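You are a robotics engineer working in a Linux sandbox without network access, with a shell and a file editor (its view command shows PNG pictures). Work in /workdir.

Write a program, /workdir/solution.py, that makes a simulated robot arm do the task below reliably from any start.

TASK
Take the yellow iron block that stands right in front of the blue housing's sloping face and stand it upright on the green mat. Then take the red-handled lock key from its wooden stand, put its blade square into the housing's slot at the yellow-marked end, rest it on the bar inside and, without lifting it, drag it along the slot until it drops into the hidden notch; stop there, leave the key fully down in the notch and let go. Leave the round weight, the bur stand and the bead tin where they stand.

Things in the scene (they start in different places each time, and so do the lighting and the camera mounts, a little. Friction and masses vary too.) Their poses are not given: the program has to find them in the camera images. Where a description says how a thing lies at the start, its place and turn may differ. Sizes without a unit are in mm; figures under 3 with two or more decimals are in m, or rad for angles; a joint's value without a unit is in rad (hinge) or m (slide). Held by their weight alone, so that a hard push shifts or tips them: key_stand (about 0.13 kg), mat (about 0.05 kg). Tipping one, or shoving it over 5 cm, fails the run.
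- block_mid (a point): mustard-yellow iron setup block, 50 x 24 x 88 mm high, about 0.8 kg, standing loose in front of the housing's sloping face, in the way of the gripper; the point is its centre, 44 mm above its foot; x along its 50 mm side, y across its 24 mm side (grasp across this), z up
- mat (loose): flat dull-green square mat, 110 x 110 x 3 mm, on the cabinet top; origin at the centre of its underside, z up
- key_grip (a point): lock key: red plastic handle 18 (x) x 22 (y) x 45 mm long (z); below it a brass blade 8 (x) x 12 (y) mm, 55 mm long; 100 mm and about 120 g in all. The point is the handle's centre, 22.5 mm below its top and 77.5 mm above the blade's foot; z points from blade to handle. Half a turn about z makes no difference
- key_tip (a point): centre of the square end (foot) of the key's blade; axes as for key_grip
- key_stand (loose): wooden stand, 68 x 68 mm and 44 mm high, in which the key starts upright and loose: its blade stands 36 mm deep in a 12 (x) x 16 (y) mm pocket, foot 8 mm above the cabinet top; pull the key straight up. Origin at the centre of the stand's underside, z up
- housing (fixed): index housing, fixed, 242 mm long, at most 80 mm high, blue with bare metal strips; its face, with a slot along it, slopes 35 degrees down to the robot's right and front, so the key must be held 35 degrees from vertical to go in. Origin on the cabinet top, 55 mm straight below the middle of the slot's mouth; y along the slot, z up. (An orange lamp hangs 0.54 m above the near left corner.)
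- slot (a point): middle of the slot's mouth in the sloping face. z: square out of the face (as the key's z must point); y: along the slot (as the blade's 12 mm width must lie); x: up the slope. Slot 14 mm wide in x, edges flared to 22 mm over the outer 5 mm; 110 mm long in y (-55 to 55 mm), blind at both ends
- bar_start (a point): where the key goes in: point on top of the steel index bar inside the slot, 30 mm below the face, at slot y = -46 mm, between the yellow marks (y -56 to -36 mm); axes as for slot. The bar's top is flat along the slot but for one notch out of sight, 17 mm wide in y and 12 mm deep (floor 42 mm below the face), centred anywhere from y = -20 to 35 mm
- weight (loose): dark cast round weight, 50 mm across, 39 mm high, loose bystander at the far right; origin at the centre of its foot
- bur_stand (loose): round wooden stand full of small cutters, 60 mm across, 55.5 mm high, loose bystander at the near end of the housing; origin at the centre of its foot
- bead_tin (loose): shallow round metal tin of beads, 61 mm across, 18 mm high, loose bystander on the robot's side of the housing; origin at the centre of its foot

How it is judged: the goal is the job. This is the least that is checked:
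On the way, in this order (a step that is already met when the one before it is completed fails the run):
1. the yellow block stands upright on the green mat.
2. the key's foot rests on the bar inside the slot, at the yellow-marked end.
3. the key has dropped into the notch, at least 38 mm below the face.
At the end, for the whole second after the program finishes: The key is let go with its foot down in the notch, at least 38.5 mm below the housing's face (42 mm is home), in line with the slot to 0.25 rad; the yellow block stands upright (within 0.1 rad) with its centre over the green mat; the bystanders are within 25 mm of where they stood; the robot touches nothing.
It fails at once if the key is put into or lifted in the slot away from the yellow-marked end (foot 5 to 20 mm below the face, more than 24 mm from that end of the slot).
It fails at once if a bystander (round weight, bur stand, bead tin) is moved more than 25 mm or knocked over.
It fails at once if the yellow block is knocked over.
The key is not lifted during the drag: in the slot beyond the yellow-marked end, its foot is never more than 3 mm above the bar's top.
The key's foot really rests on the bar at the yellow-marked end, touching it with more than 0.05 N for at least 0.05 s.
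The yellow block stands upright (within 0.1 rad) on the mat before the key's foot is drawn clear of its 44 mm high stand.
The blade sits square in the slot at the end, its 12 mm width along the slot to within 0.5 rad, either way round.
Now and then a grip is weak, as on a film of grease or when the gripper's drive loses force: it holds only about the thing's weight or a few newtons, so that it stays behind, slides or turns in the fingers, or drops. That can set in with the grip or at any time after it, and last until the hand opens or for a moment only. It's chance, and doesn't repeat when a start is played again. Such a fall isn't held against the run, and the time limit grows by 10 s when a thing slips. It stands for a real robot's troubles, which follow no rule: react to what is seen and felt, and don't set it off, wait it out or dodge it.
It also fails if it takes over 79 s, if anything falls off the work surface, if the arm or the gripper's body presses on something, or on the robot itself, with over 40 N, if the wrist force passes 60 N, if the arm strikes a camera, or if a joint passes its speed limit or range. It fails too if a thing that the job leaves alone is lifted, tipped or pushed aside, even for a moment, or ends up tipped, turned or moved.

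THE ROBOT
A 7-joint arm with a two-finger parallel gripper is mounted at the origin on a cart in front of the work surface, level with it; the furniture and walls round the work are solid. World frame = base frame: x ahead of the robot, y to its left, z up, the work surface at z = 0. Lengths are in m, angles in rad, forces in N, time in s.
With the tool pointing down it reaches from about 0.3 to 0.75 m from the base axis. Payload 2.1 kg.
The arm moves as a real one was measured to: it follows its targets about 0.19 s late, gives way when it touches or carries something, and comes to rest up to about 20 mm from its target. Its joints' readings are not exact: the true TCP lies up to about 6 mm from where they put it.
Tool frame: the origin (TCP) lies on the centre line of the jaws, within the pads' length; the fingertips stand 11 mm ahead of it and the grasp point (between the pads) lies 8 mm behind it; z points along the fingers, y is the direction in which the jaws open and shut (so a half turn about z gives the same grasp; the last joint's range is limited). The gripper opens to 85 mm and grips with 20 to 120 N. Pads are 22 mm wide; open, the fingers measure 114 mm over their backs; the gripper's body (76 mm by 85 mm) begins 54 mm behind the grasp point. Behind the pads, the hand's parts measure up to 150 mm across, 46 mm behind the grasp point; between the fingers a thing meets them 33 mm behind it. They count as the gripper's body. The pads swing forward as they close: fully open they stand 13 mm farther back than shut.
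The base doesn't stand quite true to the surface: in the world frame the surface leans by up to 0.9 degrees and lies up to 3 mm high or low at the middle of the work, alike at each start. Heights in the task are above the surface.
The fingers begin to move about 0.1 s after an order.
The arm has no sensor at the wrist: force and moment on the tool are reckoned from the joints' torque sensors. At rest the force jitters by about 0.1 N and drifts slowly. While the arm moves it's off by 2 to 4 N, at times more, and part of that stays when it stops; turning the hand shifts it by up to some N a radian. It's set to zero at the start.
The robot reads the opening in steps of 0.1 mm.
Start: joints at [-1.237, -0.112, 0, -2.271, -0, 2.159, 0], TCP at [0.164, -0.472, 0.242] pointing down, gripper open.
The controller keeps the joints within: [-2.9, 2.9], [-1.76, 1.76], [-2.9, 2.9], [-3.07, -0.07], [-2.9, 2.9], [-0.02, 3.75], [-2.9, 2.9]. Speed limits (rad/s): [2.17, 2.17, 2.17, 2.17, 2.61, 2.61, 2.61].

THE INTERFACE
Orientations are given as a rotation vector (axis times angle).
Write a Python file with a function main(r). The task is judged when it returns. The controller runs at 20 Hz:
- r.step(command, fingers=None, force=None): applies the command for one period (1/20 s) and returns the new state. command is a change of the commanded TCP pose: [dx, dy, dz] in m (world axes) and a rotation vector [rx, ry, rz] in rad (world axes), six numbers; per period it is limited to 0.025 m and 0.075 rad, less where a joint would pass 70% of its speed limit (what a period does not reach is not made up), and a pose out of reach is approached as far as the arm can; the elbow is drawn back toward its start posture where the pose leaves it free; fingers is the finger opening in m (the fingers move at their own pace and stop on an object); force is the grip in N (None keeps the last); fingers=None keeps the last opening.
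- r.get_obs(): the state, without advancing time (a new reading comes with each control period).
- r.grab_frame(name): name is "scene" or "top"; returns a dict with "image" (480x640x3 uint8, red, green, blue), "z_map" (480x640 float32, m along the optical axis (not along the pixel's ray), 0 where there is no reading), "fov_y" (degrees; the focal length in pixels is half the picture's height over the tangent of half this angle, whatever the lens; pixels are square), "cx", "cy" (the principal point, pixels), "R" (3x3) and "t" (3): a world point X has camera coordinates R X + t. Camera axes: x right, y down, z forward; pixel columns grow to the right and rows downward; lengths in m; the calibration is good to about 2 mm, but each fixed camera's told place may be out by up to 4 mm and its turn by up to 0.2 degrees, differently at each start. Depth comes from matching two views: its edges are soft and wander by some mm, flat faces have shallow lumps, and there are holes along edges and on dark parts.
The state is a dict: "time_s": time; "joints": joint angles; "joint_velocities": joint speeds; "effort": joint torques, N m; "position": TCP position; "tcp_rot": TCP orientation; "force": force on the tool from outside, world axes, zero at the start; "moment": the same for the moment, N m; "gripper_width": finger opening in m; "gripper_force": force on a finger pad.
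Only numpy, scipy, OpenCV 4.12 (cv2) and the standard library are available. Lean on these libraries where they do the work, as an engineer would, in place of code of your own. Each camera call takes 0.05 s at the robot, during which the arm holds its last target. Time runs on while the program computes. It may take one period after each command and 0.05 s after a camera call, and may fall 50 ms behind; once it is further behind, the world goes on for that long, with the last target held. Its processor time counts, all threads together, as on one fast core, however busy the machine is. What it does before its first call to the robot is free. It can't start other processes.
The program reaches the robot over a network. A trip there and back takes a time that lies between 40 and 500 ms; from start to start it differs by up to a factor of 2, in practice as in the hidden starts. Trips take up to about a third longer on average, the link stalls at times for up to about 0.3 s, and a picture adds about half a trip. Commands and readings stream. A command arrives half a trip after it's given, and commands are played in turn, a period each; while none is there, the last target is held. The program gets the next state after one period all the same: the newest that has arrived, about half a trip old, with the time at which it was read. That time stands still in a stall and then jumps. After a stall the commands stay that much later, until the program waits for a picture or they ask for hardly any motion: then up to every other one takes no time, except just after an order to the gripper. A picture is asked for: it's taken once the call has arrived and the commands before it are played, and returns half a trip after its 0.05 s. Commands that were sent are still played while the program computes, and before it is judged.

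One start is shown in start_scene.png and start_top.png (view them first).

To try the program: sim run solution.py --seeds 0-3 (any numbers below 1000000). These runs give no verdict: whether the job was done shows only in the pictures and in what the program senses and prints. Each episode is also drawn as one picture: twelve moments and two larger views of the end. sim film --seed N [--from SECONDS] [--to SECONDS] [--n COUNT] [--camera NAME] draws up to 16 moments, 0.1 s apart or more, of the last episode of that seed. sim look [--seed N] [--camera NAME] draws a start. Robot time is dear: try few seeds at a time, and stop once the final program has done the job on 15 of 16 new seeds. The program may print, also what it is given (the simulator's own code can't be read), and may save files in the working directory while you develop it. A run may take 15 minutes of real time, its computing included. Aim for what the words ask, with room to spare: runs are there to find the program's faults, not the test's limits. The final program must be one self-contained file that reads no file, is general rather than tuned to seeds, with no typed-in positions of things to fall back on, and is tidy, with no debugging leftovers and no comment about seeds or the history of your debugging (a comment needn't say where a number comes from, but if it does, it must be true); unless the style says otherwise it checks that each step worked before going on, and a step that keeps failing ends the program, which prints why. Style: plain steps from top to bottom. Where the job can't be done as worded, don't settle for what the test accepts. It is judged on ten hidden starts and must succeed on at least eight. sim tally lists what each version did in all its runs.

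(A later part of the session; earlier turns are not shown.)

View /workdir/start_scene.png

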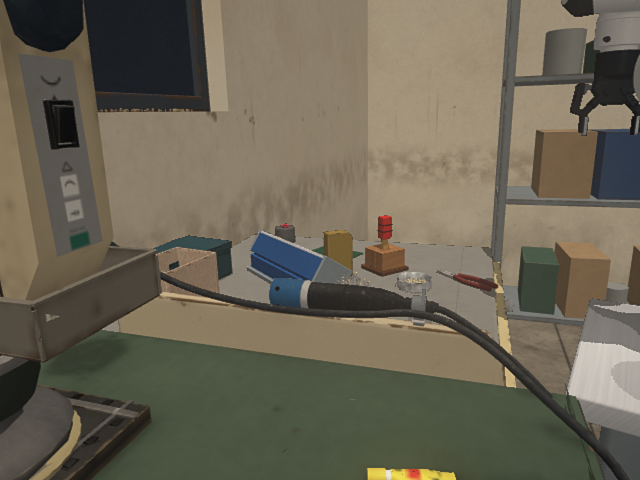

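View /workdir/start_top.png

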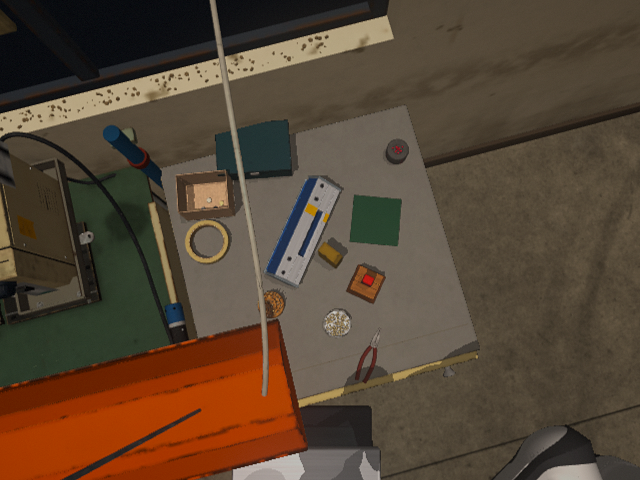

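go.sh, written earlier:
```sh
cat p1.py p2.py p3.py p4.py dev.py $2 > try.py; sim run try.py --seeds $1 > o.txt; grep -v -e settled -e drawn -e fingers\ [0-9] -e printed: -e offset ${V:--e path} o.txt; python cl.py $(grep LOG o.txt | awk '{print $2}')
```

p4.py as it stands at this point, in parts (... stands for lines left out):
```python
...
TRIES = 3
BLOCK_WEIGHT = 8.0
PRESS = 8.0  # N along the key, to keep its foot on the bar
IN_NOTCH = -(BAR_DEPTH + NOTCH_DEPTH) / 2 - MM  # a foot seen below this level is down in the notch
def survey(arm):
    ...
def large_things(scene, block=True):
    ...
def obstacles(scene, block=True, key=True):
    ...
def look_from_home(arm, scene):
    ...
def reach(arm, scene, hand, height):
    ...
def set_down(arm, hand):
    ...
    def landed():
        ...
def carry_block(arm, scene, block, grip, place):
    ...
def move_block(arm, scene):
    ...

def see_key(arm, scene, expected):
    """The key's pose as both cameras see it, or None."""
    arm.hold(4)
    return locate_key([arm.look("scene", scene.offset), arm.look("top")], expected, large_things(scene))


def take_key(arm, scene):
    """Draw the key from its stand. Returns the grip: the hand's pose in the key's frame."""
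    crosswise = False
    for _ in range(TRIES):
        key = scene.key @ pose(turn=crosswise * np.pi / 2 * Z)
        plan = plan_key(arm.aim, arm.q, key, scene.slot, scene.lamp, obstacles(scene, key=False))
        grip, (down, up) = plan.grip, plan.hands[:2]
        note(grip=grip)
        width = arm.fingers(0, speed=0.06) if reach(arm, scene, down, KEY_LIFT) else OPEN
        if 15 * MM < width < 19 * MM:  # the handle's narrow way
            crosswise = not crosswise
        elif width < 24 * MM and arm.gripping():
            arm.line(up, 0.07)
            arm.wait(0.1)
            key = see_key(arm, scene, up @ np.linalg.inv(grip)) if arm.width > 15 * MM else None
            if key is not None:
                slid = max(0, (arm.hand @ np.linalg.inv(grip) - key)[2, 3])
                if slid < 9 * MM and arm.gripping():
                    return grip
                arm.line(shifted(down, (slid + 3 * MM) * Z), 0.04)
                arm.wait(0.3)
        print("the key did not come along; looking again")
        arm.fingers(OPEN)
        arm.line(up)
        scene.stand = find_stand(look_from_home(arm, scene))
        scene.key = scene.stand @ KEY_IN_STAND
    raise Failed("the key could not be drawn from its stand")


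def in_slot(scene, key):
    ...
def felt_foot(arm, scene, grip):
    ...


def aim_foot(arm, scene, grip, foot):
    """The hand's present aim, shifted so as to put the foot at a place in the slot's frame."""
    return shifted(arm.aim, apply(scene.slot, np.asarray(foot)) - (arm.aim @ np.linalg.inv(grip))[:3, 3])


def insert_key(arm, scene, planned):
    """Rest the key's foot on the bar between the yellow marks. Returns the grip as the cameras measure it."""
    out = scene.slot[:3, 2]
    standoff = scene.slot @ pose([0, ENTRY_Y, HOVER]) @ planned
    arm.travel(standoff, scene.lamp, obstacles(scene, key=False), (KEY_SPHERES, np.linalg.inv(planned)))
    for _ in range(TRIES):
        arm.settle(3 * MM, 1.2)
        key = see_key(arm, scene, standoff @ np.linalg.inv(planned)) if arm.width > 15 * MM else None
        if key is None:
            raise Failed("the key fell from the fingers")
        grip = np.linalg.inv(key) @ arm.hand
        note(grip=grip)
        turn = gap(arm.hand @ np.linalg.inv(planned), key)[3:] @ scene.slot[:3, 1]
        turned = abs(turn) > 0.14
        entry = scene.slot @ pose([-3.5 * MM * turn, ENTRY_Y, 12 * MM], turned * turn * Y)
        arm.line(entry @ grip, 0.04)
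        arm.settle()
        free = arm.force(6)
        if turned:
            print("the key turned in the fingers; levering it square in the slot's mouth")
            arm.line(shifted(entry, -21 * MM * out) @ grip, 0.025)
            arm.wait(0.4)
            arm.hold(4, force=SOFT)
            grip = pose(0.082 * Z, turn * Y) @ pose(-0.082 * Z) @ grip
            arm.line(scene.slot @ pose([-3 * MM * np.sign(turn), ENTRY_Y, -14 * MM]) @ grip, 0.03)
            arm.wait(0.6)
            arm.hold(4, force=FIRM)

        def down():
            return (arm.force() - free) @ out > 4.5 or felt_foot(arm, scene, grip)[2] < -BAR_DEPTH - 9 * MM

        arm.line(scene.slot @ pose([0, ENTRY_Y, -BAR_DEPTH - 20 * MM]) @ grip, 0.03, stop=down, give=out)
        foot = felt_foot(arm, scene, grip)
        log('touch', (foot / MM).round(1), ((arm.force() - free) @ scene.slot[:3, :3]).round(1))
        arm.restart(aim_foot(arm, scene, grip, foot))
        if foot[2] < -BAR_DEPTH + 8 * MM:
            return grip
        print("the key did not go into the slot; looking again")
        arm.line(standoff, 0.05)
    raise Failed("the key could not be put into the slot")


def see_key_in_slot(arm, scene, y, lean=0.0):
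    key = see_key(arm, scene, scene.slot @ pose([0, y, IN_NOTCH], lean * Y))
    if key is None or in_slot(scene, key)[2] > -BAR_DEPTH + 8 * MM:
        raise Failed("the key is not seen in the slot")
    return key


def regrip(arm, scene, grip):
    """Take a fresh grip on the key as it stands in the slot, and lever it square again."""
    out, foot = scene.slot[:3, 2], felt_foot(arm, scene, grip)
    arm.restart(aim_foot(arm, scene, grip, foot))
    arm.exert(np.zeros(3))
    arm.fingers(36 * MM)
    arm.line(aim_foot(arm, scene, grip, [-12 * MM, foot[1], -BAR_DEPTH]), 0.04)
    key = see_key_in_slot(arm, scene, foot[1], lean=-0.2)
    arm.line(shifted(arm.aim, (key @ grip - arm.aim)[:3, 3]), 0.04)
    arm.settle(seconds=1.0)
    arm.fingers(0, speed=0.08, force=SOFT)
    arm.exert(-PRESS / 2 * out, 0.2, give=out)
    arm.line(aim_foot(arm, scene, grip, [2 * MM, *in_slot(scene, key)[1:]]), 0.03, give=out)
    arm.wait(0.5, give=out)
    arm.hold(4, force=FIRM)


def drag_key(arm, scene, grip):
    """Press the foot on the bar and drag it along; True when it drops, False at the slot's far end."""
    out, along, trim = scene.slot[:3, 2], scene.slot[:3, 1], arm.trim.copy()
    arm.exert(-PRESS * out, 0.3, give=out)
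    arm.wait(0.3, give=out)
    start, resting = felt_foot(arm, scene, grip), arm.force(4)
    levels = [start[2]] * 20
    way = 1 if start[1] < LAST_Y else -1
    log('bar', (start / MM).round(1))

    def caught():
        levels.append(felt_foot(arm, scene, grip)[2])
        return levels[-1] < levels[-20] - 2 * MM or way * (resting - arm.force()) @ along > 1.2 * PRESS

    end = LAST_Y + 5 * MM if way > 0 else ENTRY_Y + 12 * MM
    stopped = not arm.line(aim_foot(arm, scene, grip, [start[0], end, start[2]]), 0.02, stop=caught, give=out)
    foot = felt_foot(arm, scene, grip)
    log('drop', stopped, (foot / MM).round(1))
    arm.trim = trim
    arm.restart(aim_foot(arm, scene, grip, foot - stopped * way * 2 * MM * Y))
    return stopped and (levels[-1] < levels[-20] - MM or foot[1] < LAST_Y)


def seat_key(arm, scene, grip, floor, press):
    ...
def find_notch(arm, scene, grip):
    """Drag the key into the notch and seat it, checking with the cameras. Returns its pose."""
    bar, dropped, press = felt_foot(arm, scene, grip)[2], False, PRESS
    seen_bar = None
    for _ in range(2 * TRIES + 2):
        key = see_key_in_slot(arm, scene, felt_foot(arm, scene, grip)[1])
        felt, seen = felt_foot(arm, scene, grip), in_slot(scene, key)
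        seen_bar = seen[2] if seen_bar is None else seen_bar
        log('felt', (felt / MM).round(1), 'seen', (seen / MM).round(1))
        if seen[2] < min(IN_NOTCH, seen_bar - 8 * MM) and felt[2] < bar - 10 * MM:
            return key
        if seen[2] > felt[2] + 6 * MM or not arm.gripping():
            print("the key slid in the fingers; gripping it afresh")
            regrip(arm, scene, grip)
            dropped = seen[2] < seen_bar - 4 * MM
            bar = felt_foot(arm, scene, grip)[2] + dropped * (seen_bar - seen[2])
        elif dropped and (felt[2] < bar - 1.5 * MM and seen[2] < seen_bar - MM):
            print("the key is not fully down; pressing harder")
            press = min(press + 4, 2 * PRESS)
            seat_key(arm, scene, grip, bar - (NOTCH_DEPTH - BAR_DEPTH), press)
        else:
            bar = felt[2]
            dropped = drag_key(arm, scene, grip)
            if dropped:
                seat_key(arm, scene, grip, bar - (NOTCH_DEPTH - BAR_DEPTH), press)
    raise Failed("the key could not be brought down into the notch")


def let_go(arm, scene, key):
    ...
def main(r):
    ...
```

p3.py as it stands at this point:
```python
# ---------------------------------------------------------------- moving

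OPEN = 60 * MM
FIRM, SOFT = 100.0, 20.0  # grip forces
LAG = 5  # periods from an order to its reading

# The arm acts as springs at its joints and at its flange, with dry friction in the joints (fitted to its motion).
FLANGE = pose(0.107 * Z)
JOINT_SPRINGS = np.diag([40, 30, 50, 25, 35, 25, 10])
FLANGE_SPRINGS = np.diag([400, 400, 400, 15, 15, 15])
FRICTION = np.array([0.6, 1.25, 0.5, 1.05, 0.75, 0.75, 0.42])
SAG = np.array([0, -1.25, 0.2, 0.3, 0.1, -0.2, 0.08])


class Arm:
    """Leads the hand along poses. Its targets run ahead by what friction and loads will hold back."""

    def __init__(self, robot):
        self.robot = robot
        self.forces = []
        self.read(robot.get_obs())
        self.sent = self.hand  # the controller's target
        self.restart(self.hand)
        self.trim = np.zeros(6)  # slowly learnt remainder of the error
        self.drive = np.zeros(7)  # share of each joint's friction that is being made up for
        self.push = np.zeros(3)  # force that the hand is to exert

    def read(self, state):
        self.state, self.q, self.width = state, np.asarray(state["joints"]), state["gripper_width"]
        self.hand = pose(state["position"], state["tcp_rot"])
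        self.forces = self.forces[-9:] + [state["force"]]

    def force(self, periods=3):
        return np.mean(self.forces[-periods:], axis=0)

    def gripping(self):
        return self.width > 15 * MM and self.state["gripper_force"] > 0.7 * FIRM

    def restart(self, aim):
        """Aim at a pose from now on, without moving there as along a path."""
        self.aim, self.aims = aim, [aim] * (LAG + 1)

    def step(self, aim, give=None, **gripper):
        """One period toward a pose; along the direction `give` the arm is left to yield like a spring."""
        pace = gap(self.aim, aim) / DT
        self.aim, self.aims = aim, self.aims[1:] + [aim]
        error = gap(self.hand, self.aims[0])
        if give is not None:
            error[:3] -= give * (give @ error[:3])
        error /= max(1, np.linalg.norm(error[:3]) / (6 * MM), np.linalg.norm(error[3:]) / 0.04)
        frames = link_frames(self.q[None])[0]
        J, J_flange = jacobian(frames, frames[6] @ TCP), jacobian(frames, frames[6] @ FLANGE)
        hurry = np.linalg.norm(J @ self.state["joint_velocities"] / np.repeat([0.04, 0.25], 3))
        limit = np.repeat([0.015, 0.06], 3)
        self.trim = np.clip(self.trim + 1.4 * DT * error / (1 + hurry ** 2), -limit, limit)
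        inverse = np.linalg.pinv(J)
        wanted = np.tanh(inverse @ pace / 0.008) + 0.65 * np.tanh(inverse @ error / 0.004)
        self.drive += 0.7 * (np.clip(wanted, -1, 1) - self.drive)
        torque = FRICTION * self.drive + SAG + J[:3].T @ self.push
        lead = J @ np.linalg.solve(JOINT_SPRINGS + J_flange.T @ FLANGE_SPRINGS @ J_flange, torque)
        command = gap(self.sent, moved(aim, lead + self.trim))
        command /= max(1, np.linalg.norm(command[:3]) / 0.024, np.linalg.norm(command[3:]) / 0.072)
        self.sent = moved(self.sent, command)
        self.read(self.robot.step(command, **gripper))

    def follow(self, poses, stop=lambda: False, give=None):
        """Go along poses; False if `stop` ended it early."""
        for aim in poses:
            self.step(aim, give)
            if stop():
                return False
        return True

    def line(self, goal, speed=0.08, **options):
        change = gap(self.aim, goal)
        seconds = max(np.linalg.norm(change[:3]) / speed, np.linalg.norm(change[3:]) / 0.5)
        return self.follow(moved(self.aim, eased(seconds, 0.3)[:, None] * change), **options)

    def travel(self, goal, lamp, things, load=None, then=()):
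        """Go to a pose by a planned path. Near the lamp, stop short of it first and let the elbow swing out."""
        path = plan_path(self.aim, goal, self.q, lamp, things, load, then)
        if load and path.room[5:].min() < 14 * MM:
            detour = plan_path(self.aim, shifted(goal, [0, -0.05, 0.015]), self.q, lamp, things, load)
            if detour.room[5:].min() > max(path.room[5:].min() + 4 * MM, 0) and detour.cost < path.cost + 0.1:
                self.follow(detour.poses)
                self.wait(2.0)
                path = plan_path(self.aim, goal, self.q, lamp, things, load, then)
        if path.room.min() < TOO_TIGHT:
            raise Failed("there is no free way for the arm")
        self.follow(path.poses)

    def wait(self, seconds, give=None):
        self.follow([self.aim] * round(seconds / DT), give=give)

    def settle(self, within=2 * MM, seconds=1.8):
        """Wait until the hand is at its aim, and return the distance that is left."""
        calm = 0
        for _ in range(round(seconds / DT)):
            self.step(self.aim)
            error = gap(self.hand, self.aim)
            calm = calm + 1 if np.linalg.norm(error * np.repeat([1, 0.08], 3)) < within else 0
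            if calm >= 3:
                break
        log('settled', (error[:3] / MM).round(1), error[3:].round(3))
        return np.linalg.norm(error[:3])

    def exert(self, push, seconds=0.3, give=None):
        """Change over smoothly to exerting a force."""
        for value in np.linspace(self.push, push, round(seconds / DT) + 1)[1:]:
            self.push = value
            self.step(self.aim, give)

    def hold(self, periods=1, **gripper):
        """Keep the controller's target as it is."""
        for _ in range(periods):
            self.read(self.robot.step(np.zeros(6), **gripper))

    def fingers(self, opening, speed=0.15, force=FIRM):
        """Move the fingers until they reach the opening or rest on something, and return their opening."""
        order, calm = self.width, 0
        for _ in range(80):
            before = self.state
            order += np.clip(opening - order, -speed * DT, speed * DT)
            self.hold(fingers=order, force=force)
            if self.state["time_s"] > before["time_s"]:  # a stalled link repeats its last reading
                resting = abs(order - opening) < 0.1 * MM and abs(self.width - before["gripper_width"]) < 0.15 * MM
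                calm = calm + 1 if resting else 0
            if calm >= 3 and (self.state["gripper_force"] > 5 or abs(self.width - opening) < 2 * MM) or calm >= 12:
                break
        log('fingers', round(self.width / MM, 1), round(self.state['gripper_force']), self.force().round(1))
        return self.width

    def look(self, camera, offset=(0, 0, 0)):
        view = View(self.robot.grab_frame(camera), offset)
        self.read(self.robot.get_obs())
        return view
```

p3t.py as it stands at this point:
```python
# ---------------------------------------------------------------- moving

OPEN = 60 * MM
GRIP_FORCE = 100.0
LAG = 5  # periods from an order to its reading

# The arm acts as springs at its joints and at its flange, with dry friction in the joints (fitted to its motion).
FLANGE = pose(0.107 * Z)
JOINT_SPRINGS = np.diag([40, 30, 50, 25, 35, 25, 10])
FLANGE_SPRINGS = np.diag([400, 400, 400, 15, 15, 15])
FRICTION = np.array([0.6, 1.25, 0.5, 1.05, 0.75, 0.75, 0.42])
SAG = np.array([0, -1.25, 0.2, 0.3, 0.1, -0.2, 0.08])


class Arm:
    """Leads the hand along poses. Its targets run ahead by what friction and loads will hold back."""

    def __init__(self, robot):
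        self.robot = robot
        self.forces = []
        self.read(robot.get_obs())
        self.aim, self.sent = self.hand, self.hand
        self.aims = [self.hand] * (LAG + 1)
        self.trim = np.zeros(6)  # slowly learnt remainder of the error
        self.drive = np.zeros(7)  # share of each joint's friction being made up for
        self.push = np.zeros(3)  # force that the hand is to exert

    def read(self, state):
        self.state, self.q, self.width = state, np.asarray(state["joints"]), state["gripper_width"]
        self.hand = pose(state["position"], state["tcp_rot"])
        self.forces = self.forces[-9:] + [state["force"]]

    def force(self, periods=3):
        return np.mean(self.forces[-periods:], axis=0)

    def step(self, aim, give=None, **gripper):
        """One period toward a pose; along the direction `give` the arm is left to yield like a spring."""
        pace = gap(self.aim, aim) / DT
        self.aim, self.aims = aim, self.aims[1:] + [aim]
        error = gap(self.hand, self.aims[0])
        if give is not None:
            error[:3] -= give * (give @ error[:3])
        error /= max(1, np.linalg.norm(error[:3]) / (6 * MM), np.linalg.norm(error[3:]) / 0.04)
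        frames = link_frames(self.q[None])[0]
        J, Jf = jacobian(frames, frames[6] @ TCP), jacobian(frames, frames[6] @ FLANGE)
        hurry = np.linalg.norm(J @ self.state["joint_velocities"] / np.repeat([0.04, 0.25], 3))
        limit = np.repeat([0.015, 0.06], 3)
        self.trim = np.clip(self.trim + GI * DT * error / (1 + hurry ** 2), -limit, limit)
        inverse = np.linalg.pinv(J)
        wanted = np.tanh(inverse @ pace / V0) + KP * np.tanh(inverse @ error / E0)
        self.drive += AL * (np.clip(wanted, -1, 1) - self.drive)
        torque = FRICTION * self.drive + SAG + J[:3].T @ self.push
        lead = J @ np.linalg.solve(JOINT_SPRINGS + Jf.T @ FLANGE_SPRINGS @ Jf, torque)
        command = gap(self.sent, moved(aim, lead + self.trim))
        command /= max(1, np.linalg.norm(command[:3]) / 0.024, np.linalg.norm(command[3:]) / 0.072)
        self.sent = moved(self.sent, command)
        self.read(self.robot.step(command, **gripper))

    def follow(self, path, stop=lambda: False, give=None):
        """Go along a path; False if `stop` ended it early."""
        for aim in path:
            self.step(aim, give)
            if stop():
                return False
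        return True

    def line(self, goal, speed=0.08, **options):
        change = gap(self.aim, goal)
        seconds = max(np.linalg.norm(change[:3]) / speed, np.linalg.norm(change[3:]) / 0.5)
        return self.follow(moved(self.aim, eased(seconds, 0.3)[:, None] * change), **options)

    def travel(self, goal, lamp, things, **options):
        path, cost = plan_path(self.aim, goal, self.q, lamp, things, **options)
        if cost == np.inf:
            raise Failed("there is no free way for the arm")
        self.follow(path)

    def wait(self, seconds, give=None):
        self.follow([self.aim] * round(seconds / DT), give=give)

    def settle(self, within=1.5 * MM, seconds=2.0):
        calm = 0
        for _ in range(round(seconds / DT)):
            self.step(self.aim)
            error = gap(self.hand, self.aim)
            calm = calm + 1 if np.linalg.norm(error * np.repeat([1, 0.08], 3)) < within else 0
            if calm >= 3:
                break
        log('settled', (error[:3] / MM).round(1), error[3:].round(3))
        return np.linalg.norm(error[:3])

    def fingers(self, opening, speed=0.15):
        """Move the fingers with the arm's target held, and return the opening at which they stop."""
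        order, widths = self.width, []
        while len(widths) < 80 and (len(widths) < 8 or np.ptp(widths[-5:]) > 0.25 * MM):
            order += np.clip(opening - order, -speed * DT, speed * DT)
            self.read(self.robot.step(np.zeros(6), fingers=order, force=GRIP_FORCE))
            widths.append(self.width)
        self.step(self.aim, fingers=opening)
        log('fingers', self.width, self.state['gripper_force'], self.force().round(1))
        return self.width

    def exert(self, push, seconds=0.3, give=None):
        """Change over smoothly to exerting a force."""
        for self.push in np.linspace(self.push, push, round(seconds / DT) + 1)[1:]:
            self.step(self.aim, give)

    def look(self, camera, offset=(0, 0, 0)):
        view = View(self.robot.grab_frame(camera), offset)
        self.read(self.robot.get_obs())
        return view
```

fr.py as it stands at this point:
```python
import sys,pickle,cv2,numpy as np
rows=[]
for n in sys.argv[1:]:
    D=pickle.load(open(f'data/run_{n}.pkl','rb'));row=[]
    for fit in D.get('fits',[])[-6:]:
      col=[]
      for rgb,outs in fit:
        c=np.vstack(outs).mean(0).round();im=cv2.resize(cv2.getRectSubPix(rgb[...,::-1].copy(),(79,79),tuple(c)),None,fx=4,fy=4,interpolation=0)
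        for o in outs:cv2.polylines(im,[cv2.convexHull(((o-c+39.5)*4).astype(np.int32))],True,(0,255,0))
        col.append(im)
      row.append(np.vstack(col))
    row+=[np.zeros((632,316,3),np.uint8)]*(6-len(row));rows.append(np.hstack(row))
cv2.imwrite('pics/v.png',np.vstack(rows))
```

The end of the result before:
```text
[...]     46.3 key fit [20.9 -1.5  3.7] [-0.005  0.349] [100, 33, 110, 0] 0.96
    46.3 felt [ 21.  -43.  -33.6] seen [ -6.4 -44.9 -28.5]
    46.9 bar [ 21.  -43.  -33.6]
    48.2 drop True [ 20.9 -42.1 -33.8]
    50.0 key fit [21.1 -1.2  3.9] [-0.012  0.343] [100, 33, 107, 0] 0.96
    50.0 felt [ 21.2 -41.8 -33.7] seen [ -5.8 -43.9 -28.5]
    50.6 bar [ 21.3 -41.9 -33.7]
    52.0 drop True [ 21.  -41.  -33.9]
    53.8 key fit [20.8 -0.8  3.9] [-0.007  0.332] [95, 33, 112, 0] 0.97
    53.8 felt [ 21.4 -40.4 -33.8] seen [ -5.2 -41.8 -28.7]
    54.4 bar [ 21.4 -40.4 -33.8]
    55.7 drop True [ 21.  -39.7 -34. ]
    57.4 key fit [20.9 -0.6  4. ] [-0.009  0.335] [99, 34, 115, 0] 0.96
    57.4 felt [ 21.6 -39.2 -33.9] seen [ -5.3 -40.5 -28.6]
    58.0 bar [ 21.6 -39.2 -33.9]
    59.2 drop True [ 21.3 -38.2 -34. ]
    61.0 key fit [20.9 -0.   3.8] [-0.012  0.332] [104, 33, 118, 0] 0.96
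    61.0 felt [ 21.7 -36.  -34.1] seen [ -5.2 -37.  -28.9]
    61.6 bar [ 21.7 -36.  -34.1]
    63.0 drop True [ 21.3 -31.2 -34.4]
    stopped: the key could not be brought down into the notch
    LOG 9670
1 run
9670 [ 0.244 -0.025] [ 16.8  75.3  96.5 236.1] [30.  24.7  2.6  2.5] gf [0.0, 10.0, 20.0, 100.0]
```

```bash
cd /workdir; sed -i 's/rgb\[...,::-1\].copy()/cv2.imdecode(rgb,1)[...,::-1].copy()/' fr.py; python - <<'E'
s=open('p4.py').read()
def rep(a,b):
    global s
    assert s.count(a)==1,a
    s=s.replace(a,b)
rep('''def insert_key(''','''def lean_of(scene, key):
    """How far the key is from square to the face, positive toward the vertical."""
    return gap(scene.slot, key)[3:] @ scene.slot[:3, 1]


def key_in_slot(scene, y, z, lean):
    """The pose of a key that leans in the slot, its foot at y and z."""
    return scene.slot @ pose([lean * (z + BAR_DEPTH / 2), y, z], lean * Y)


def least_lean(scene, grip, lean):
    """What is left of a key's lean when the hand turns it toward square as far as the arm has room."""
    leans = np.linspace(0, lean, 7)
    hands = np.array([[key_in_slot(scene, y, -NOTCH_DEPTH, a) @ grip for y in (ENTRY_Y, 0, LAST_Y)] for a in leans])
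    least, _ = room_at(hands, scene.lamp, obstacles(scene, key=False))
    log('leans', leans.round(2), (least.min(1) / MM).round())
    return leans[np.argmin(risk(least).mean(1) + 15 * abs(leans))]


def insert_key(''')
a=s.index("        turn = gap(arm.hand @ np.linalg.inv(planned), key)");b=s.index("        def down():")
s=s[:a]+'''        lean = lean_of(scene, key) if abs(lean_of(scene, key)) > 0.12 else 0.0
        entry = scene.slot @ pose([-3.5 * MM * lean, ENTRY_Y, 12 * MM], lean * Y)
        arm.line(entry @ grip, 0.04)
        arm.settle()
        free = arm.force(6)
        if lean:
            print("the key turned in the fingers; turning it square in the slot's mouth")
            arm.line(shifted(entry, -23 * MM * out) @ grip, 0.025)
            arm.wait(0.4)
            lean = least_lean(scene, grip, lean)
            arm.line(key_in_slot(scene, ENTRY_Y, -15 * MM, lean) @ grip, 0.03)
            arm.wait(0.5)

'''+s[b:]
rep("arm.line(scene.slot @ pose([0, ENTRY_Y, -BAR_DEPTH - 20 * MM]) @ grip, 0.03,","arm.line(key_in_slot(scene, ENTRY_Y, -BAR_DEPTH - 20 * MM, lean) @ grip, 0.03,")
rep("scene.slot @ pose([0, y, IN_NOTCH], lean * Y))","key_in_slot(scene, y, IN_NOTCH, lean))")
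rep('''as it stands in the slot, and lever it square again."""''','''as it stands in the slot, and turn it square. Returns the new grip."""''')
a=s.index("    arm.fingers(0, speed=0.08, force=SOFT)");b=s.index("def drag_key")
s=s[:a]+'''    if arm.fingers(0, speed=0.08) < 15 * MM:
        raise Failed("the fingers missed the key in the slot")
    grip = np.linalg.inv(key) @ arm.aim
    lean = least_lean(scene, grip, lean_of(scene, key))
    arm.exert(-PRESS / 2 * out, 0.2, give=out)
    arm.line(key_in_slot(scene, *in_slot(scene, key)[1:], lean) @ grip, 0.03, give=out)
    arm.wait(0.5, give=out)
    note(grip=grip)
    return grip


'''+s[b:]
rep("seen_bar = seen[2] if seen_bar is None else seen_bar","seen_bar = seen_bar or np.clip(seen[2], -BAR_DEPTH - 3 * MM, -BAR_DEPTH)")
rep('''        if seen[2] > felt[2] + 6 * MM or not arm.gripping():
            print("the key slid in the fingers; gripping it afresh")
            regrip(arm, scene, grip)
            dropped = seen[2] < seen_bar - 4 * MM
            bar = felt_foot(arm, scene, grip)[2] + dropped * (seen_bar - seen[2])
''','''        if seen[2] > felt[2] + 6 * MM or lean_of(scene, key) > 0.16 or not arm.gripping():
            print("the key slid or turned in the fingers; gripping it afresh")
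            grip, bar = regrip(arm, scene, grip), seen_bar
            dropped = felt_foot(arm, scene, grip)[2] < bar - 4 * MM
''')
open('p4.py','w').write(s)
s=open('p3.py').read()
rep('FIRM, SOFT = 100.0, 20.0  # grip forces','GRIP_FORCE = 100.0')
rep('0.7 * FIRM','0.7 * GRIP_FORCE')
rep('speed=0.15, force=FIRM)','speed=0.15)')
rep('fingers=order, force=force','fingers=order, force=GRIP_FORCE')
open('p3.py','w').write(s)
E
bash go.sh 101 i1.py | tail -n +8; (cat inj.py; echo "WHERE=['drag_key','line'];AFTER=30;LASTS=9999;WIDTH=0.0222") > i2.py;  bash go.sh 100 i2.py | tail -n +8
```

```text
    16.9 grip 20 3 2 [26. 28. 44. 32. 20. 20.] 0.69
    24.5 key fit [-3.   0.3  0.7] [0.003 0.034] [119, 130, 102, 0] 0.98
    26.4 INJECT
    26.6 INJECT END
    27.5 key fit [-10.3  -0.7  -1.3] [-0.017  0.377] [97, 151, 122, 8] 0.96
    the key turned in the fingers; turning it square in the slot's mouth
    30.8 leans [0.   0.06 0.13 0.19 0.25 0.31 0.38] [-9. -4.  6. 17. 20. 18. 12.]
    33.4 touch [ -1.2 -45.5 -31. ] [1.3 0.4 5.6]
    34.2 key fit [ 8.  -3.7  6.1] [0.    0.114] [106, 33, 138, 0] 0.96
    34.2 felt [ -1.5 -49.3 -31.3] seen [ -1.1 -49.2 -30.4]
    34.8 bar [ -1.5 -48.1 -31.2]
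    38.9 drop True [ -1.6  30.8 -33.5]
    40.6 key fit [ 7.7 -0.5 -5.2] [0.003 0.116] [132, 1, 145, 0] 0.98
    40.6 felt [ -2.6  28.3 -43.5] seen [ -1.6  28.1 -41.7]
    43.4 key fit [-2.1 -0.5 -4.8] [-0.002  0.043] [282, 0, 185, 0] 0.99
    43.4 final [ -1.5  27.5 -42.5] [ 0.1  -0.04 -0.  ]
    done: the block stands on the mat and the key is down in the notch
    LOG 9670
1 run
9670 [ 0.244 -0.025] [ 18.   75.3  96.5 236.1] [29.8 24.7  2.6  2.5] gf [0.0, 10.0, 20.0, 100.0]
    16.4 grip 35 0 4 [18.  2. 51. 33. 21. 21.] 1.28
    the key did not come along; looking again
    28.4 grip 35 0 2 [20.  1. 51. 33. 21. 21.] 0.71
    35.5 key fit [ 6.8 -8.5  1.2] [-0.009  0.113] [65, 112, 102, 0] 0.98
    38.9 key fit [5.5 1.  3.8] [0.004 0.106] [170, 147, 154, 24] 0.98
    42.0 touch [  0.  -45.9 -33. ] [0.5 1.4 4.6]
    42.7 key fit [-0.5 -3.2  5.7] [-0.001 -0.002] [189, 39, 152, 0] 0.93
    42.7 felt [  1.  -48.4 -33.1] seen [ -0.4 -49.2 -31.3]
    43.3 bar [  0.7 -45.4 -33.2]
    44.8 INJECT
    45.0 drop True [ -1.  -15.6 -35.7]
    46.7 key fit [-14.3  -4.    5.2] [-0.005 -0.222] [149, 7, 183, 0] 0.94
    46.7 felt [  3.4 -17.1 -51.5] seen [  3.3 -19.7 -29.8]
    the key slid or turned in the fingers; gripping it afresh
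    47.0 INJECT END
    49.0 key fit [-2.2 -4.   7.3] [ 0.001 -0.011] [204, 42, 189, 0] 0.96
    50.2 leans [ 0.   -0.04 -0.07 -0.11 -0.14 -0.18 -0.21] [ 5. 12. 16. 16. 10.  1. -8.]
    52.1 key fit [-5.2 -2.7  5.9] [-0.002 -0.038] [163, 41, 159, 0] 0.93
    52.1 felt [  1.7 -20.4 -30.2] seen [ -2.2 -23.  -31. ]
    52.6 bar [  1.5 -20.3 -30.4]
    54.8 drop True [  1.5  17.8 -34.6]
    56.5 key fit [-4.5 -2.1 -6.2] [ 0.002 -0.046] [158, 8, 157, 0] 0.98
    56.5 felt [  2.1  15.9 -42.4] seen [ -0.8  14.  -43.1]
    59.3 key fit [-1.3 -0.3 -5.7] [-0.004  0.012] [260, 10, 174, 0] 0.99
    59.3 final [  2.   13.4 -43. ] [ 0.11 -0.08 -0.  ]
    done: the block stands on the mat and the key is down in the notch
    LOG 7e86
1 run
7e86 [ 0.242 -0.031] [ 18.3  47.8  58.2 202. ] [18.9 18.6 30.2 26.2] gf [0.0, 10.0, 20.0, 30.0, 50.0, 60.0, 80.0, 90.0, 100.0]
```

```bash
cd /workdir; grep -e fingers -e settled o.txt | sed -n 5,16p; python - <<'E'
import pickle,numpy as np
S=pickle.load(open(f'data/run_7e86.pkl','rb'))['steps'];print([(round(s[2]['time_s'],2),round(s[2]['gripper_force']),round(s[2]['gripper_width']*1e3,1)) for s in S if 22<s[2]['time_s']<24.5])
E
sim tally | tail -3; sim film --seed 100 --from 21 --to 25 --n 8 --camera top
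```

```text
    9.8 settled [ 2.7 -1.  -0.2] [-0.007 -0.013  0.001]
    12.1 fingers 60.1 0 [-2.3  2.9 -2.4]
    19.7 settled [1.7 1.2 2.6] [-0.002 -0.01  -0.006]
    21.7 settled [ 0.5 -1.   1.1] [-0.002 -0.    -0.004]
    23.3 fingers 21.9 5 [1.5 3.3 2.6]
    23.9 fingers 60.1 0 [1.4 2.9 2.5]
    31.3 settled [0.9 0.9 3.7] [-0.013 -0.013  0.007]
    32.8 settled [ 0.9 -0.7  0.7] [-0.005 -0.002 -0.   ]
    33.9 fingers 19.7 98 [0.5 3.6 3.2]
    38.2 settled [-1.8  0.8  0.1] [-0.001  0.009  0.007]
    40.2 settled [-0.1  0.7  1.5] [-0.003 -0.002  0.002]
    the key slid or turned in the fingers; gripping it afresh
[(22.02, 0, 48.4), (22.07, 0, 45.3), (22.12, 0, 42.3), (22.17, 0, 39.3), (22.22, 0, 36.4), (22.27, 0, 33.4), (22.32, 0, 30.4), (22.37, 0, 27.4), (22.42, 19, 24.7), (22.47, 64, 22.6), (22.52, 95, 21.6), (22.57, 95, 21.6), (22.62, 80, 20.2), (22.67, 35, 21.3), (22.72, 7, 21.9), (22.77, 5, 21.9), (22.82, 5, 21.9), (22.87, 5, 21.9), (22.92, 5, 21.9), (22.97, 5, 21.9), (23.02, 5, 21.9), (23.07, 5, 21.9), (23.12, 5, 21.9), (23.17, 5, 21.9), (23.22, 5, 21.9), (23.27, 5, 21.9), (23.32, 5, 21.9), (23.37, 5, 21.9), (23.42, 5, 21.9), (23.47, 5, 21.9), (23.52, 0, 26.6), (23.57, 0, 33.9), (23.62, 0, 41.3), (23.67, 0, 48.8), (23.72, 0, 56.2), (23.77, 0, 59.9), (23.82, 0, 59.9), (23.87, 0, 60.1), (23.92, 0, 60.1), (23.97, 0, 60.1), (24.02, 0, 60.1), (24.07, 0, 60.1), (24.12, 0, 60.1), (24.17, 0, 60.1), (24.22, 0, 60.1), (24.27, 0, 60.1), (24.32, 0, 60.1), (24.37, 0, 60.1), (24.38, 0, 60.1), (24.47, 0, 60.1)]
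version 14, try.py: 1 runs, on seeds 101; peak wrist force 11 N, highest fall 0 mm, largest shift of a thing to be left alone 1 mm
version 15, try.py: 1 runs, on seeds 100; peak wrist force 10 N, highest fall 0 mm, largest shift of a thing to be left alone 12 mm
The program as it stands hasn't run.
picture: /workdir/pics/part_0_100.png
```

```bash
cd /workdir; python - <<'E'
s=open('p4.py').read()
def rep(a,b):
    global s
    assert s.count(a)==1,a
    s=s.replace(a,b)
rep('''def take_key(''','''def grip_key(arm, scene, key):
    """Close the jaws on the key without shoving its stand, and return their opening.

    Nearly shut, they tilt the loose key by as much as the hand is off centre, and the cameras see that.
    """
    arm.fingers(26 * MM, speed=0.06)
    tilted, across = see_key(arm, scene, key), key[:3, 1]
    pushed = 0 if tilted is None else (apply(tilted, HANDLE) - apply(key, HANDLE)).mean(0) @ across
    log('pushed', round(pushed / MM, 1))
    if abs(pushed) > 1.5 * MM:
        arm.line(shifted(arm.aim, -1.3 * pushed * across), 0.03)
        arm.settle(seconds=1.0)
    return arm.fingers(0, speed=0.06)


def take_key(''')
rep('''        plan = plan_key(arm.aim, arm.q, key, scene.slot, scene.lamp, obstacles(scene, key=False))
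        grip, (down, up) = plan.grip, plan.hands[:2]
        note(grip=grip)
        width = arm.fingers(0, speed=0.06) if reach(arm, scene, down, KEY_LIFT) else OPEN
        if 15 * MM < width < 19 * MM:''','''        plan = plan_key(arm.aim, arm.q, key, scene.slot, scene.lamp, obstacles(scene, key=False))
        grip, down = plan.grip, plan.hands[0]
        note(grip=grip)
        width = grip_key(arm, scene, down @ np.linalg.inv(grip)) if reach(arm, scene, down, KEY_LIFT) else OPEN
        down, up = arm.aim, shifted(arm.aim, KEY_LIFT * Z)
        if 15 * MM < width < 18.3 * MM:''')
open('p4.py','w').write(s)
E
bash go.sh 100,103-105; sim tally | tail -2; python fr.py $(grep LOG o.txt | awk '{print $2}'|head -2)
```

View /workdir/pics/v.png

```text
seed 100: ran (61.06 s, 2.1 s of it while the program computed)
  peaks (forces smoothed over 0.04 s; joint_speed as a share of its limit): {'wrist_N': 8.32, 'joint_speed': 0.49}
    0.6 grip 35 1 2 [18. 19.] 1.03
    0.6 place -45.0 33.0
    7.4 weight 8.0 risen 0.77 0.016
    11.1 landed [ 0.001 -0.001  0.001  0.    -0.008 -0.001]
    16.1 block on mat [-14. -29.  -3.] [ 6.  -8.9]
    16.4 grip 35 0 4 [18.  2. 51. 33. 21. 21.] 1.28
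    23.2 key fit [ 4.4 -8.5 -1.5] [-0.     0.084] [42, 5, 87, 0] 0.98
    23.2 pushed -8.5
    the key did not come along; looking again
    31.2 grip 35 0 4 [20.  2. 51. 33. 21. 21.] 1.16
    37.0 key fit [ 1.8 -7.  -2.1] [-0.003  0.042] [36, 2, 85, 0] 0.98
    37.0 pushed -7.0
    40.1 key fit [-1.8 -8.4  1.3] [-0.005  0.013] [41, 113, 93, 0] 0.98
    the key did not come along; looking again
    46.9 grip 35 0 4 [22.  3. 51. 33. 21. 21.] 1.15
    52.7 key fit [ 2.2 -6.4 -2. ] [-0.002 -0.004] [38, 5, 94, 0] 0.98
    52.7 pushed -6.4
    the key did not come along; looking again
    LOG 7e86
seed 103: ran (40.68 s, 1.78 s of it while the program computed)
  peaks (forces smoothed over 0.04 s; joint_speed as a share of its limit): {'wrist_N': 10.84, 'joint_speed': 0.48}
    0.5 grip 25 1 2 [31. 27.] 0.68
    0.5 place 0.0 68.0
    7.6 weight 8.6 risen 0.13 0.016
    11.1 landed [0.001 0.    0.002 0.001 0.    0.002]
    15.9 block on mat [ 1. -0. -3.] [0.4 0.6]
    16.1 grip 35 1 2 [23. 20. 56. 24. 21. 21.] 0.82
    23.3 key fit [ 0.8 -0.  -4.3] [-0.002  0.014] [43, 3, 0, 0] 0.97
    23.3 pushed -0.0
    25.5 key fit [ 0.4  7.  -0.6] [-0.007  0.006] [52, 124, 84, 0] 0.98
    28.8 key fit [ 5.1  0.2 -3.4] [-0.001  0.017] [160, 171, 176, 6] 0.98
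    31.8 touch [ -0.6 -45.7 -31.4] [0.3 0.3 4.6]
    32.4 key fit [-0.6  0.2  5.7] [-0.002  0.025] [159, 29, 164, 0] 0.98
    32.4 felt [ -0.6 -45.7 -31.5] seen [ -2.5 -45.6 -31.2]
    33.0 bar [ -1.9 -44.6 -31.6]
    35.0 drop True [ -2.5 -11.9 -34. ]
    36.7 key fit [-3.3 -0.5 -5.4] [-0.005  0.003] [175, 0, 163, 0] 0.98
    36.7 felt [ -5.1 -14.  -43.6] seen [ -3.6 -14.9 -42.4]
    39.4 key fit [-4.  -0.7 -5.4] [-0.002 -0.03 ] [297, 0, 192, 0] 0.95
    39.4 final [  2.6 -15.7 -42.6] [ 0.17 -0.05 -0.  ]
    done: the block stands on the mat and the key is down in the notch
    LOG 1f95
seed 104: ran (42.75 s, 2.19 s of it while the program computed)
  peaks (forces smoothed over 0.04 s; joint_speed as a share of its limit): {'wrist_N': 9.45, 'joint_speed': 0.49}
    0.7 grip 25 0 2 [13. 20.] 1.4
    0.7 place 0.0 74.0
    7.1 weight 8.4 risen 0.5 0.016
    10.4 landed [ 0.001  0.001  0.001  0.004  0.001 -0.004]
    15.5 block on mat [-17.   3.  -3.] [-3.   2.7]
    16.1 grip 40 1 3 [21. 18. 51. 24. 21. 21.] 1.11
    23.0 key fit [ 3.7 -2.3 -1.5] [-0.003  0.029] [68, 7, 110, 0] 0.98
    23.0 pushed -2.3
    25.8 key fit [ 1.3 -0.4  0.2] [-0.005 -0.015] [57, 139, 105, 0] 0.98
    28.8 key fit [-0.2  1.6  1. ] [-0.016  0.014] [146, 137, 187, 25] 0.99
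    31.9 touch [  0.1 -47.1 -32. ] [-0.6  0.1  5. ]
    32.6 key fit [-0.7  0.5  4.8] [-0.001 -0.006] [144, 43, 176, 0] 0.98
    32.6 felt [  0.1 -47.1 -32.1] seen [ -0.2 -46.7 -32.2]
    33.2 bar [ -1.9 -45.2 -32. ]
    36.9 drop True [ -1.9  22.5 -34.8]
    38.7 key fit [-1.8 -0.3 -6.9] [0.    0.011] [175, 11, 172, 0] 0.98
    38.7 felt [ -2.3  20.6 -44.2] seen [ -2.6  20.3 -43.9]
    41.4 key fit [-2.9  0.3 -6.3] [-0.004  0.028] [282, 7, 197, 0] 0.99
    41.4 final [ -0.9  20.3 -44. ] [ 0.1  -0.07 -0.  ]
    done: the block stands on the mat and the key is down in the notch
    LOG dfa3
seed 105: ran (40.66 s, 1.86 s of it while the program computed)
  peaks (forces smoothed over 0.04 s; joint_speed as a share of its limit): {'wrist_N': 11.69, 'joint_speed': 0.49}
    0.6 grip 30 0 2 [32. 29.] 0.79
    0.6 place 15.0 33.0
    7.7 weight 8.3 risen 0.18 0.016
    11.0 landed [ 0.     0.     0.002 -0.     0.002  0.002]
    16.4 block on mat [ 23. -20.  -3.] [3.1 0.2]
    16.7 grip 35 1 2 [27. 63. 50. 19. 21. 21.] 0.67
    21.8 key fit [-1.6  4.5 -2.3] [-0.002  0.022] [34, 4, 53, 0] 0.97
    21.8 pushed 4.4
    25.2 key fit [ 1.8  1.9 -1.2] [-0.005  0.016] [44, 96, 97, 0] 0.97
    28.5 key fit [ 0.2 -1.8 -4.3] [-0.012  0.035] [117, 175, 173, 13] 0.98
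    31.7 touch [ -1. -44. -33.] [-1.8 -0.2  4.8]
    32.4 key fit [-0.6 -3.2  5. ] [0.005 0.03 ] [139, 42, 162, 0] 0.92
    32.4 felt [ -1.  -47.9 -33. ] seen [ -3.  -46.8 -32. ]
    33.0 bar [ -1.9 -46.2 -33.1]
    34.9 drop True [ -2.4  -9.5 -35.7]
    36.6 key fit [-2.2  0.4 -6.7] [-0.003  0.018] [149, 5, 162, 0] 0.92
    36.6 felt [ -3.7 -12.3 -45.1] seen [ -3.6 -12.2 -43.6]
    39.3 key fit [-4.2  0.5 -5.6] [-0.001  0.008] [305, 4, 190, 0] 0.95
    39.3 final [ -0.6 -11.8 -43.3] [ 0.13 -0.06 -0.  ]
    done: the block stands on the mat and the key is down in the notch
    LOG a5a6
4 run
7e86 [ 0.242 -0.031] [ 18.3  42.9  50.6 195.1] [18.8 48.9 48.7 48.7] gf [0.0, 10.0, 20.0, 30.0, 50.0, 60.0, 100.0]
1f95 [ 0.244 -0.019] [ 23.8  21.1  18.2 156.8] [ 3.3 24.5 19.2 25.1] gf [0.0, 10.0, 60.0, 100.0]
dfa3 [ 0.242 -0.029] [ 20.9  20.1  16.3 157.3] [27.8 24.9 18.9 25.8] gf [0.0, 40.0, 90.0, 100.0]
a5a6 [ 0.246 -0.02 ] [ 22.4  63.6  68.4 208.6] [26.9 18.7 18.7 18.7] gf [0.0, 10.0, 50.0, 100.0]
version 16, try.py: 4 runs, on seeds 100,103-105; peak wrist force 12 N, highest fall 0 mm, largest shift of a thing to be left alone 7 mm
The program as it stands hasn't run.
```

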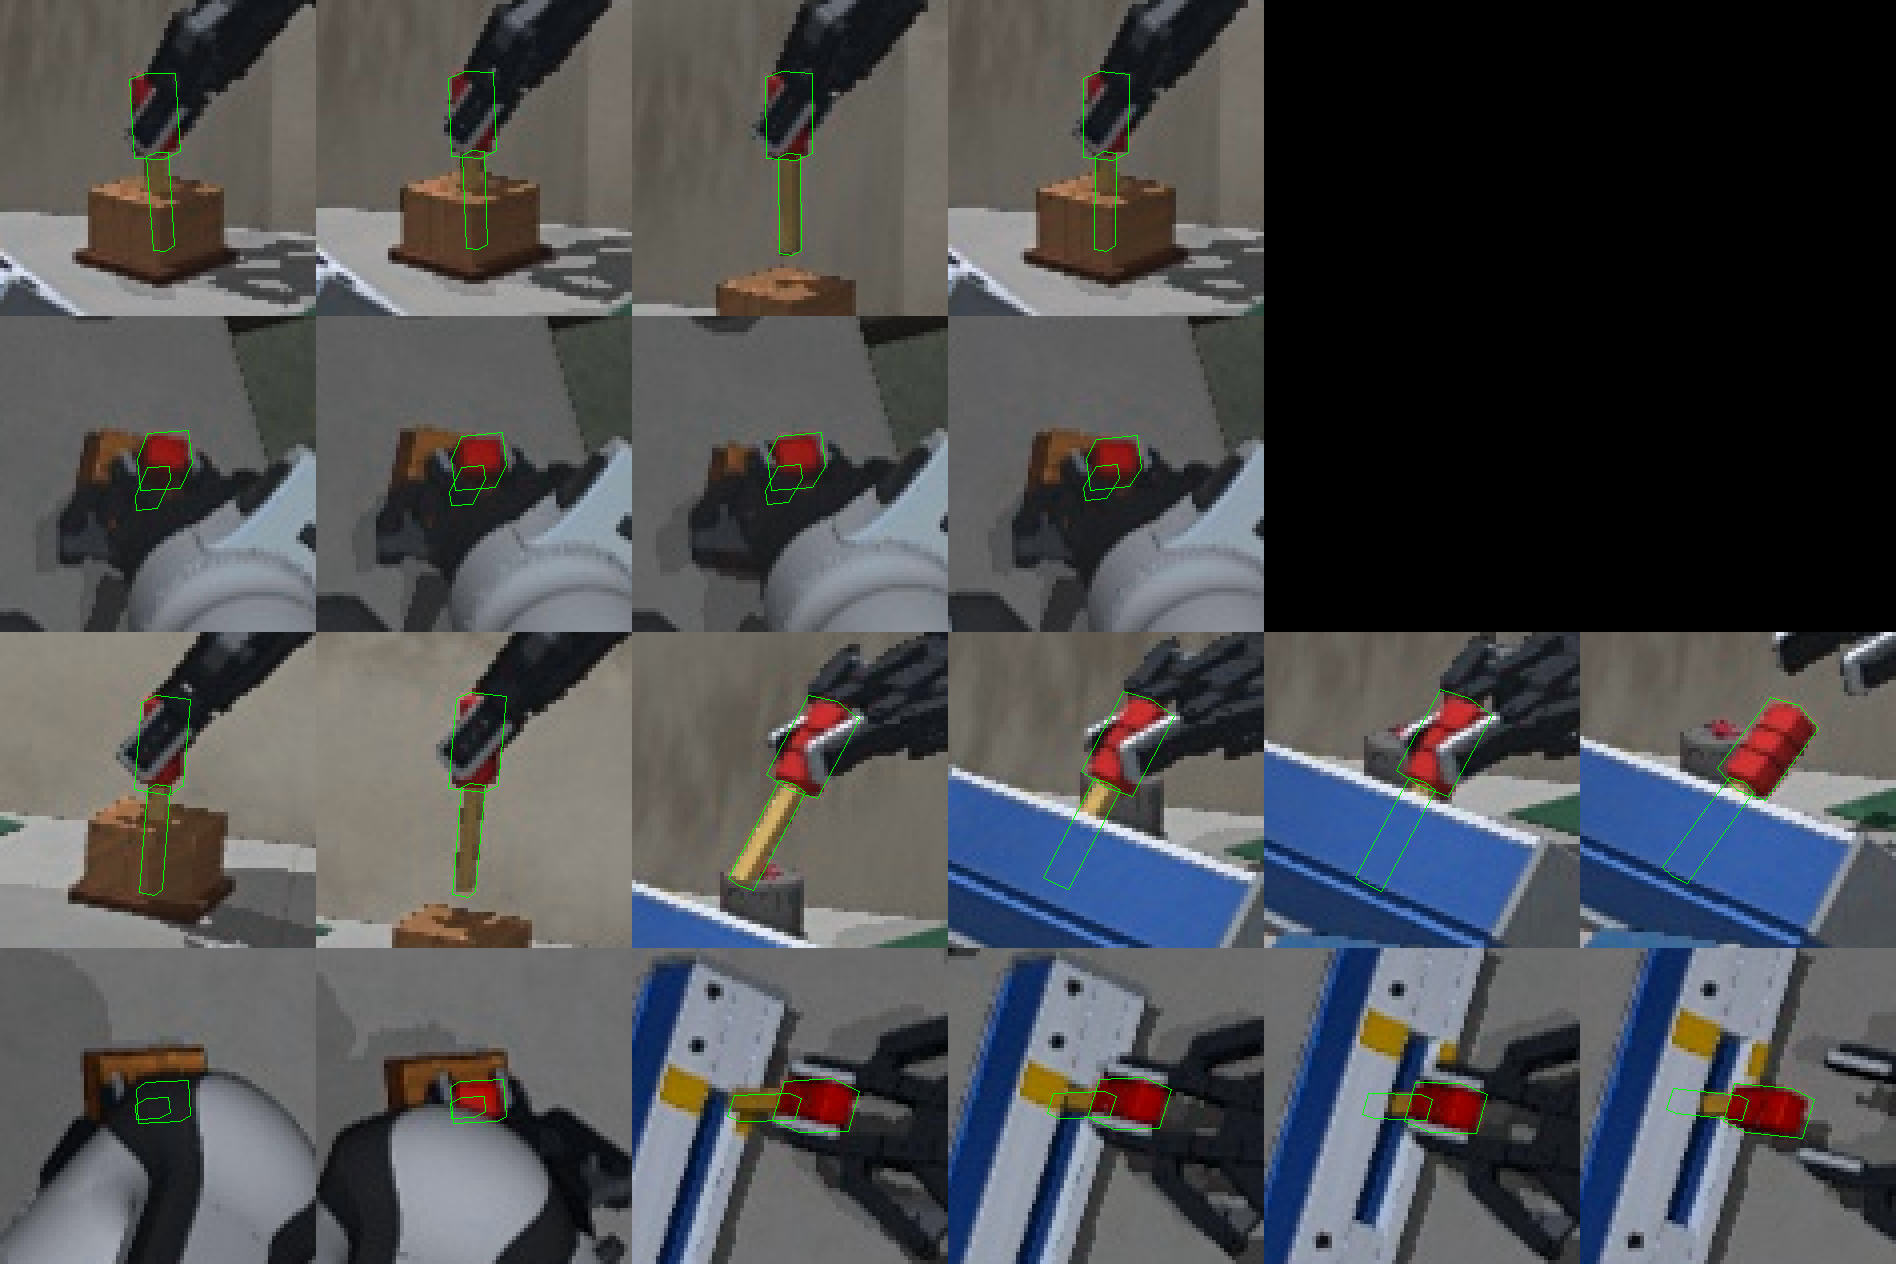

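```bash
cd /workdir; awk '/^seed 100: ran/,/LOG/' o.txt | grep -v path | tail -n +14; python - <<'E'
import pickle,numpy as np
S=pickle.load(open(f'data/run_7e86.pkl','rb'))['steps']
for a,b in((24,27),(38,42),(54,57)):print([(round(s[2]['time_s'],2),round(s[2]['gripper_force']),round(s[2]['gripper_width']*1e3,1)) for s in S if a<s[2]['time_s']<b][::2])
E
```

```text
    12.1 fingers 60.1 0 [-2.3  2.8 -2.3]
    16.1 block on mat [-14. -29.  -3.] [ 6.  -8.9]
    16.4 grip 35 0 4 [18.  2. 51. 33. 21. 21.] 1.28
    19.7 settled [1.7 1.4 2.6] [-0.002 -0.01  -0.006]
    21.6 settled [ 0.5 -1.   1.1] [-0.002 -0.    -0.004]
    22.6 fingers 26.1 3 [1.2 2.9 1.7]
    23.2 key fit [ 4.4 -8.5 -1.5] [-0.     0.084] [42, 5, 87, 0] 0.98
    23.2 pushed -8.5
    24.8 settled [-1.5  0.6 -1.6] [ 0.006  0.003 -0.004]
    26.0 fingers 22.0 4 [1.7 3.3 1.8]
    the key did not come along; looking again
    26.6 fingers 60.1 0 [1.7 3.  1.9]
    31.2 grip 35 0 4 [20.  2. 51. 33. 21. 21.] 1.16
    34.1 settled [1.3 0.6 3.3] [-0.013 -0.014  0.008]
    35.5 settled [ 1.1 -0.9  0.9] [-0.005 -0.003 -0.001]
    36.4 fingers 26.0 0 [1.8 2.4 2.1]
    37.0 key fit [ 1.8 -7.  -2.1] [-0.003  0.042] [36, 2, 85, 0] 0.98
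    37.0 pushed -7.0
    37.8 settled [-0.8  0.1 -0.3] [ 0.004  0.001 -0.007]
    38.4 fingers 20.6 98 [1.2 2.9 0.9]
    40.1 key fit [-1.8 -8.4  1.3] [-0.005  0.013] [41, 113, 93, 0] 0.98
    the key did not come along; looking again
    42.4 fingers 60.1 0 [1.  3.9 2.1]
    46.9 grip 35 0 4 [22.  3. 51. 33. 21. 21.] 1.15
    49.8 settled [0.9 0.6 3.5] [-0.014 -0.013  0.008]
    51.2 settled [ 0.9 -0.7  0.7] [-0.003 -0.002 -0.003]
    52.1 fingers 26.0 0 [1.1 3.4 2.5]
    52.7 key fit [ 2.2 -6.4 -2. ] [-0.002 -0.004] [38, 5, 94, 0] 0.98
    52.7 pushed -6.4
    54.0 settled [-0.5  1.5  0.6] [ 0.001 -0.001  0.001]
    54.6 fingers 21.9 7 [1.1 1.9 2. ]
    the key did not come along; looking again
    55.3 fingers 60.1 0 [0.4 1.9 2.6]
    stopped: the key could not be drawn from its stand
    LOG 7e86
[(24.01, 0, 26.0), (24.11, 0, 26.0), (24.21, 0, 26.0), (24.31, 0, 26.0), (24.38, 0, 26.0), (24.51, 0, 26.0), (24.61, 0, 26.0), (24.71, 0, 26.0), (24.81, 0, 26.0), (24.91, 0, 26.0), (25.01, 3, 23.6), (25.11, 98, 20.6), (25.21, 98, 20.6), (25.31, 52, 21.2), (25.41, 5, 21.9), (25.51, 4, 22.0), (25.61, 4, 22.0), (25.71, 4, 22.0), (25.81, 4, 22.0), (25.91, 4, 22.0), (26.01, 4, 22.0), (26.11, 4, 22.0), (26.21, 0, 25.4), (26.31, 0, 40.2), (26.41, 0, 55.1), (26.51, 0, 59.9), (26.61, 0, 60.1), (26.71, 0, 60.1), (26.81, 0, 60.1), (26.91, 0, 60.1)]
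[(38.04, 0, 23.3), (38.14, 98, 20.6), (38.24, 98, 20.6), (38.34, 98, 20.6), (38.44, 98, 20.6), (38.54, 98, 20.6), (38.64, 98, 20.6), (38.74, 98, 20.6), (38.84, 30, 21.6), (38.94, 28, 21.6), (39.04, 28, 21.6), (39.14, 28, 21.6), (39.24, 28, 21.6), (39.34, 28, 21.6), (39.44, 28, 21.6), (39.54, 28, 21.6), (39.64, 28, 21.6), (40.19, 28, 21.6), (40.29, 28, 21.6), (40.39, 28, 21.6), (40.49, 28, 21.6), (40.59, 28, 21.6), (40.69, 28, 21.6), (40.79, 28, 21.6), (40.89, 97, 20.6), (40.99, 98, 20.6), (41.09, 98, 20.6), (41.19, 98, 20.6), (41.29, 98, 20.6), (41.39, 98, 20.6), (41.49, 98, 20.6), (41.59, 98, 20.6), (41.69, 98, 20.6), (41.79, 98, 20.6), (41.89, 98, 20.6), (41.99, 98, 20.6)]
[(54.04, 0, 26.0), (54.14, 0, 26.0), (54.24, 55, 21.2), (54.34, 98, 20.6), (54.44, 98, 20.4), (54.54, 8, 21.9), (54.64, 7, 21.9), (54.67, 7, 21.9), (54.84, 0, 26.6), (54.94, 0, 30.0), (55.04, 0, 43.9), (55.14, 0, 58.5), (55.24, 0, 60.1), (55.34, 0, 60.1), (55.44, 0, 60.1), (55.54, 0, 60.1), (55.64, 0, 60.1), (55.74, 0, 60.1), (55.84, 0, 60.1), (55.94, 0, 60.1), (56.04, 0, 60.1), (56.14, 0, 60.1), (56.24, 0, 60.1), (56.34, 0, 60.1), (56.44, 0, 60.1), (56.54, 0, 60.1), (56.64, 0, 60.1), (56.74, 0, 60.1), (56.84, 0, 60.1), (56.94, 0, 60.1)]
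```

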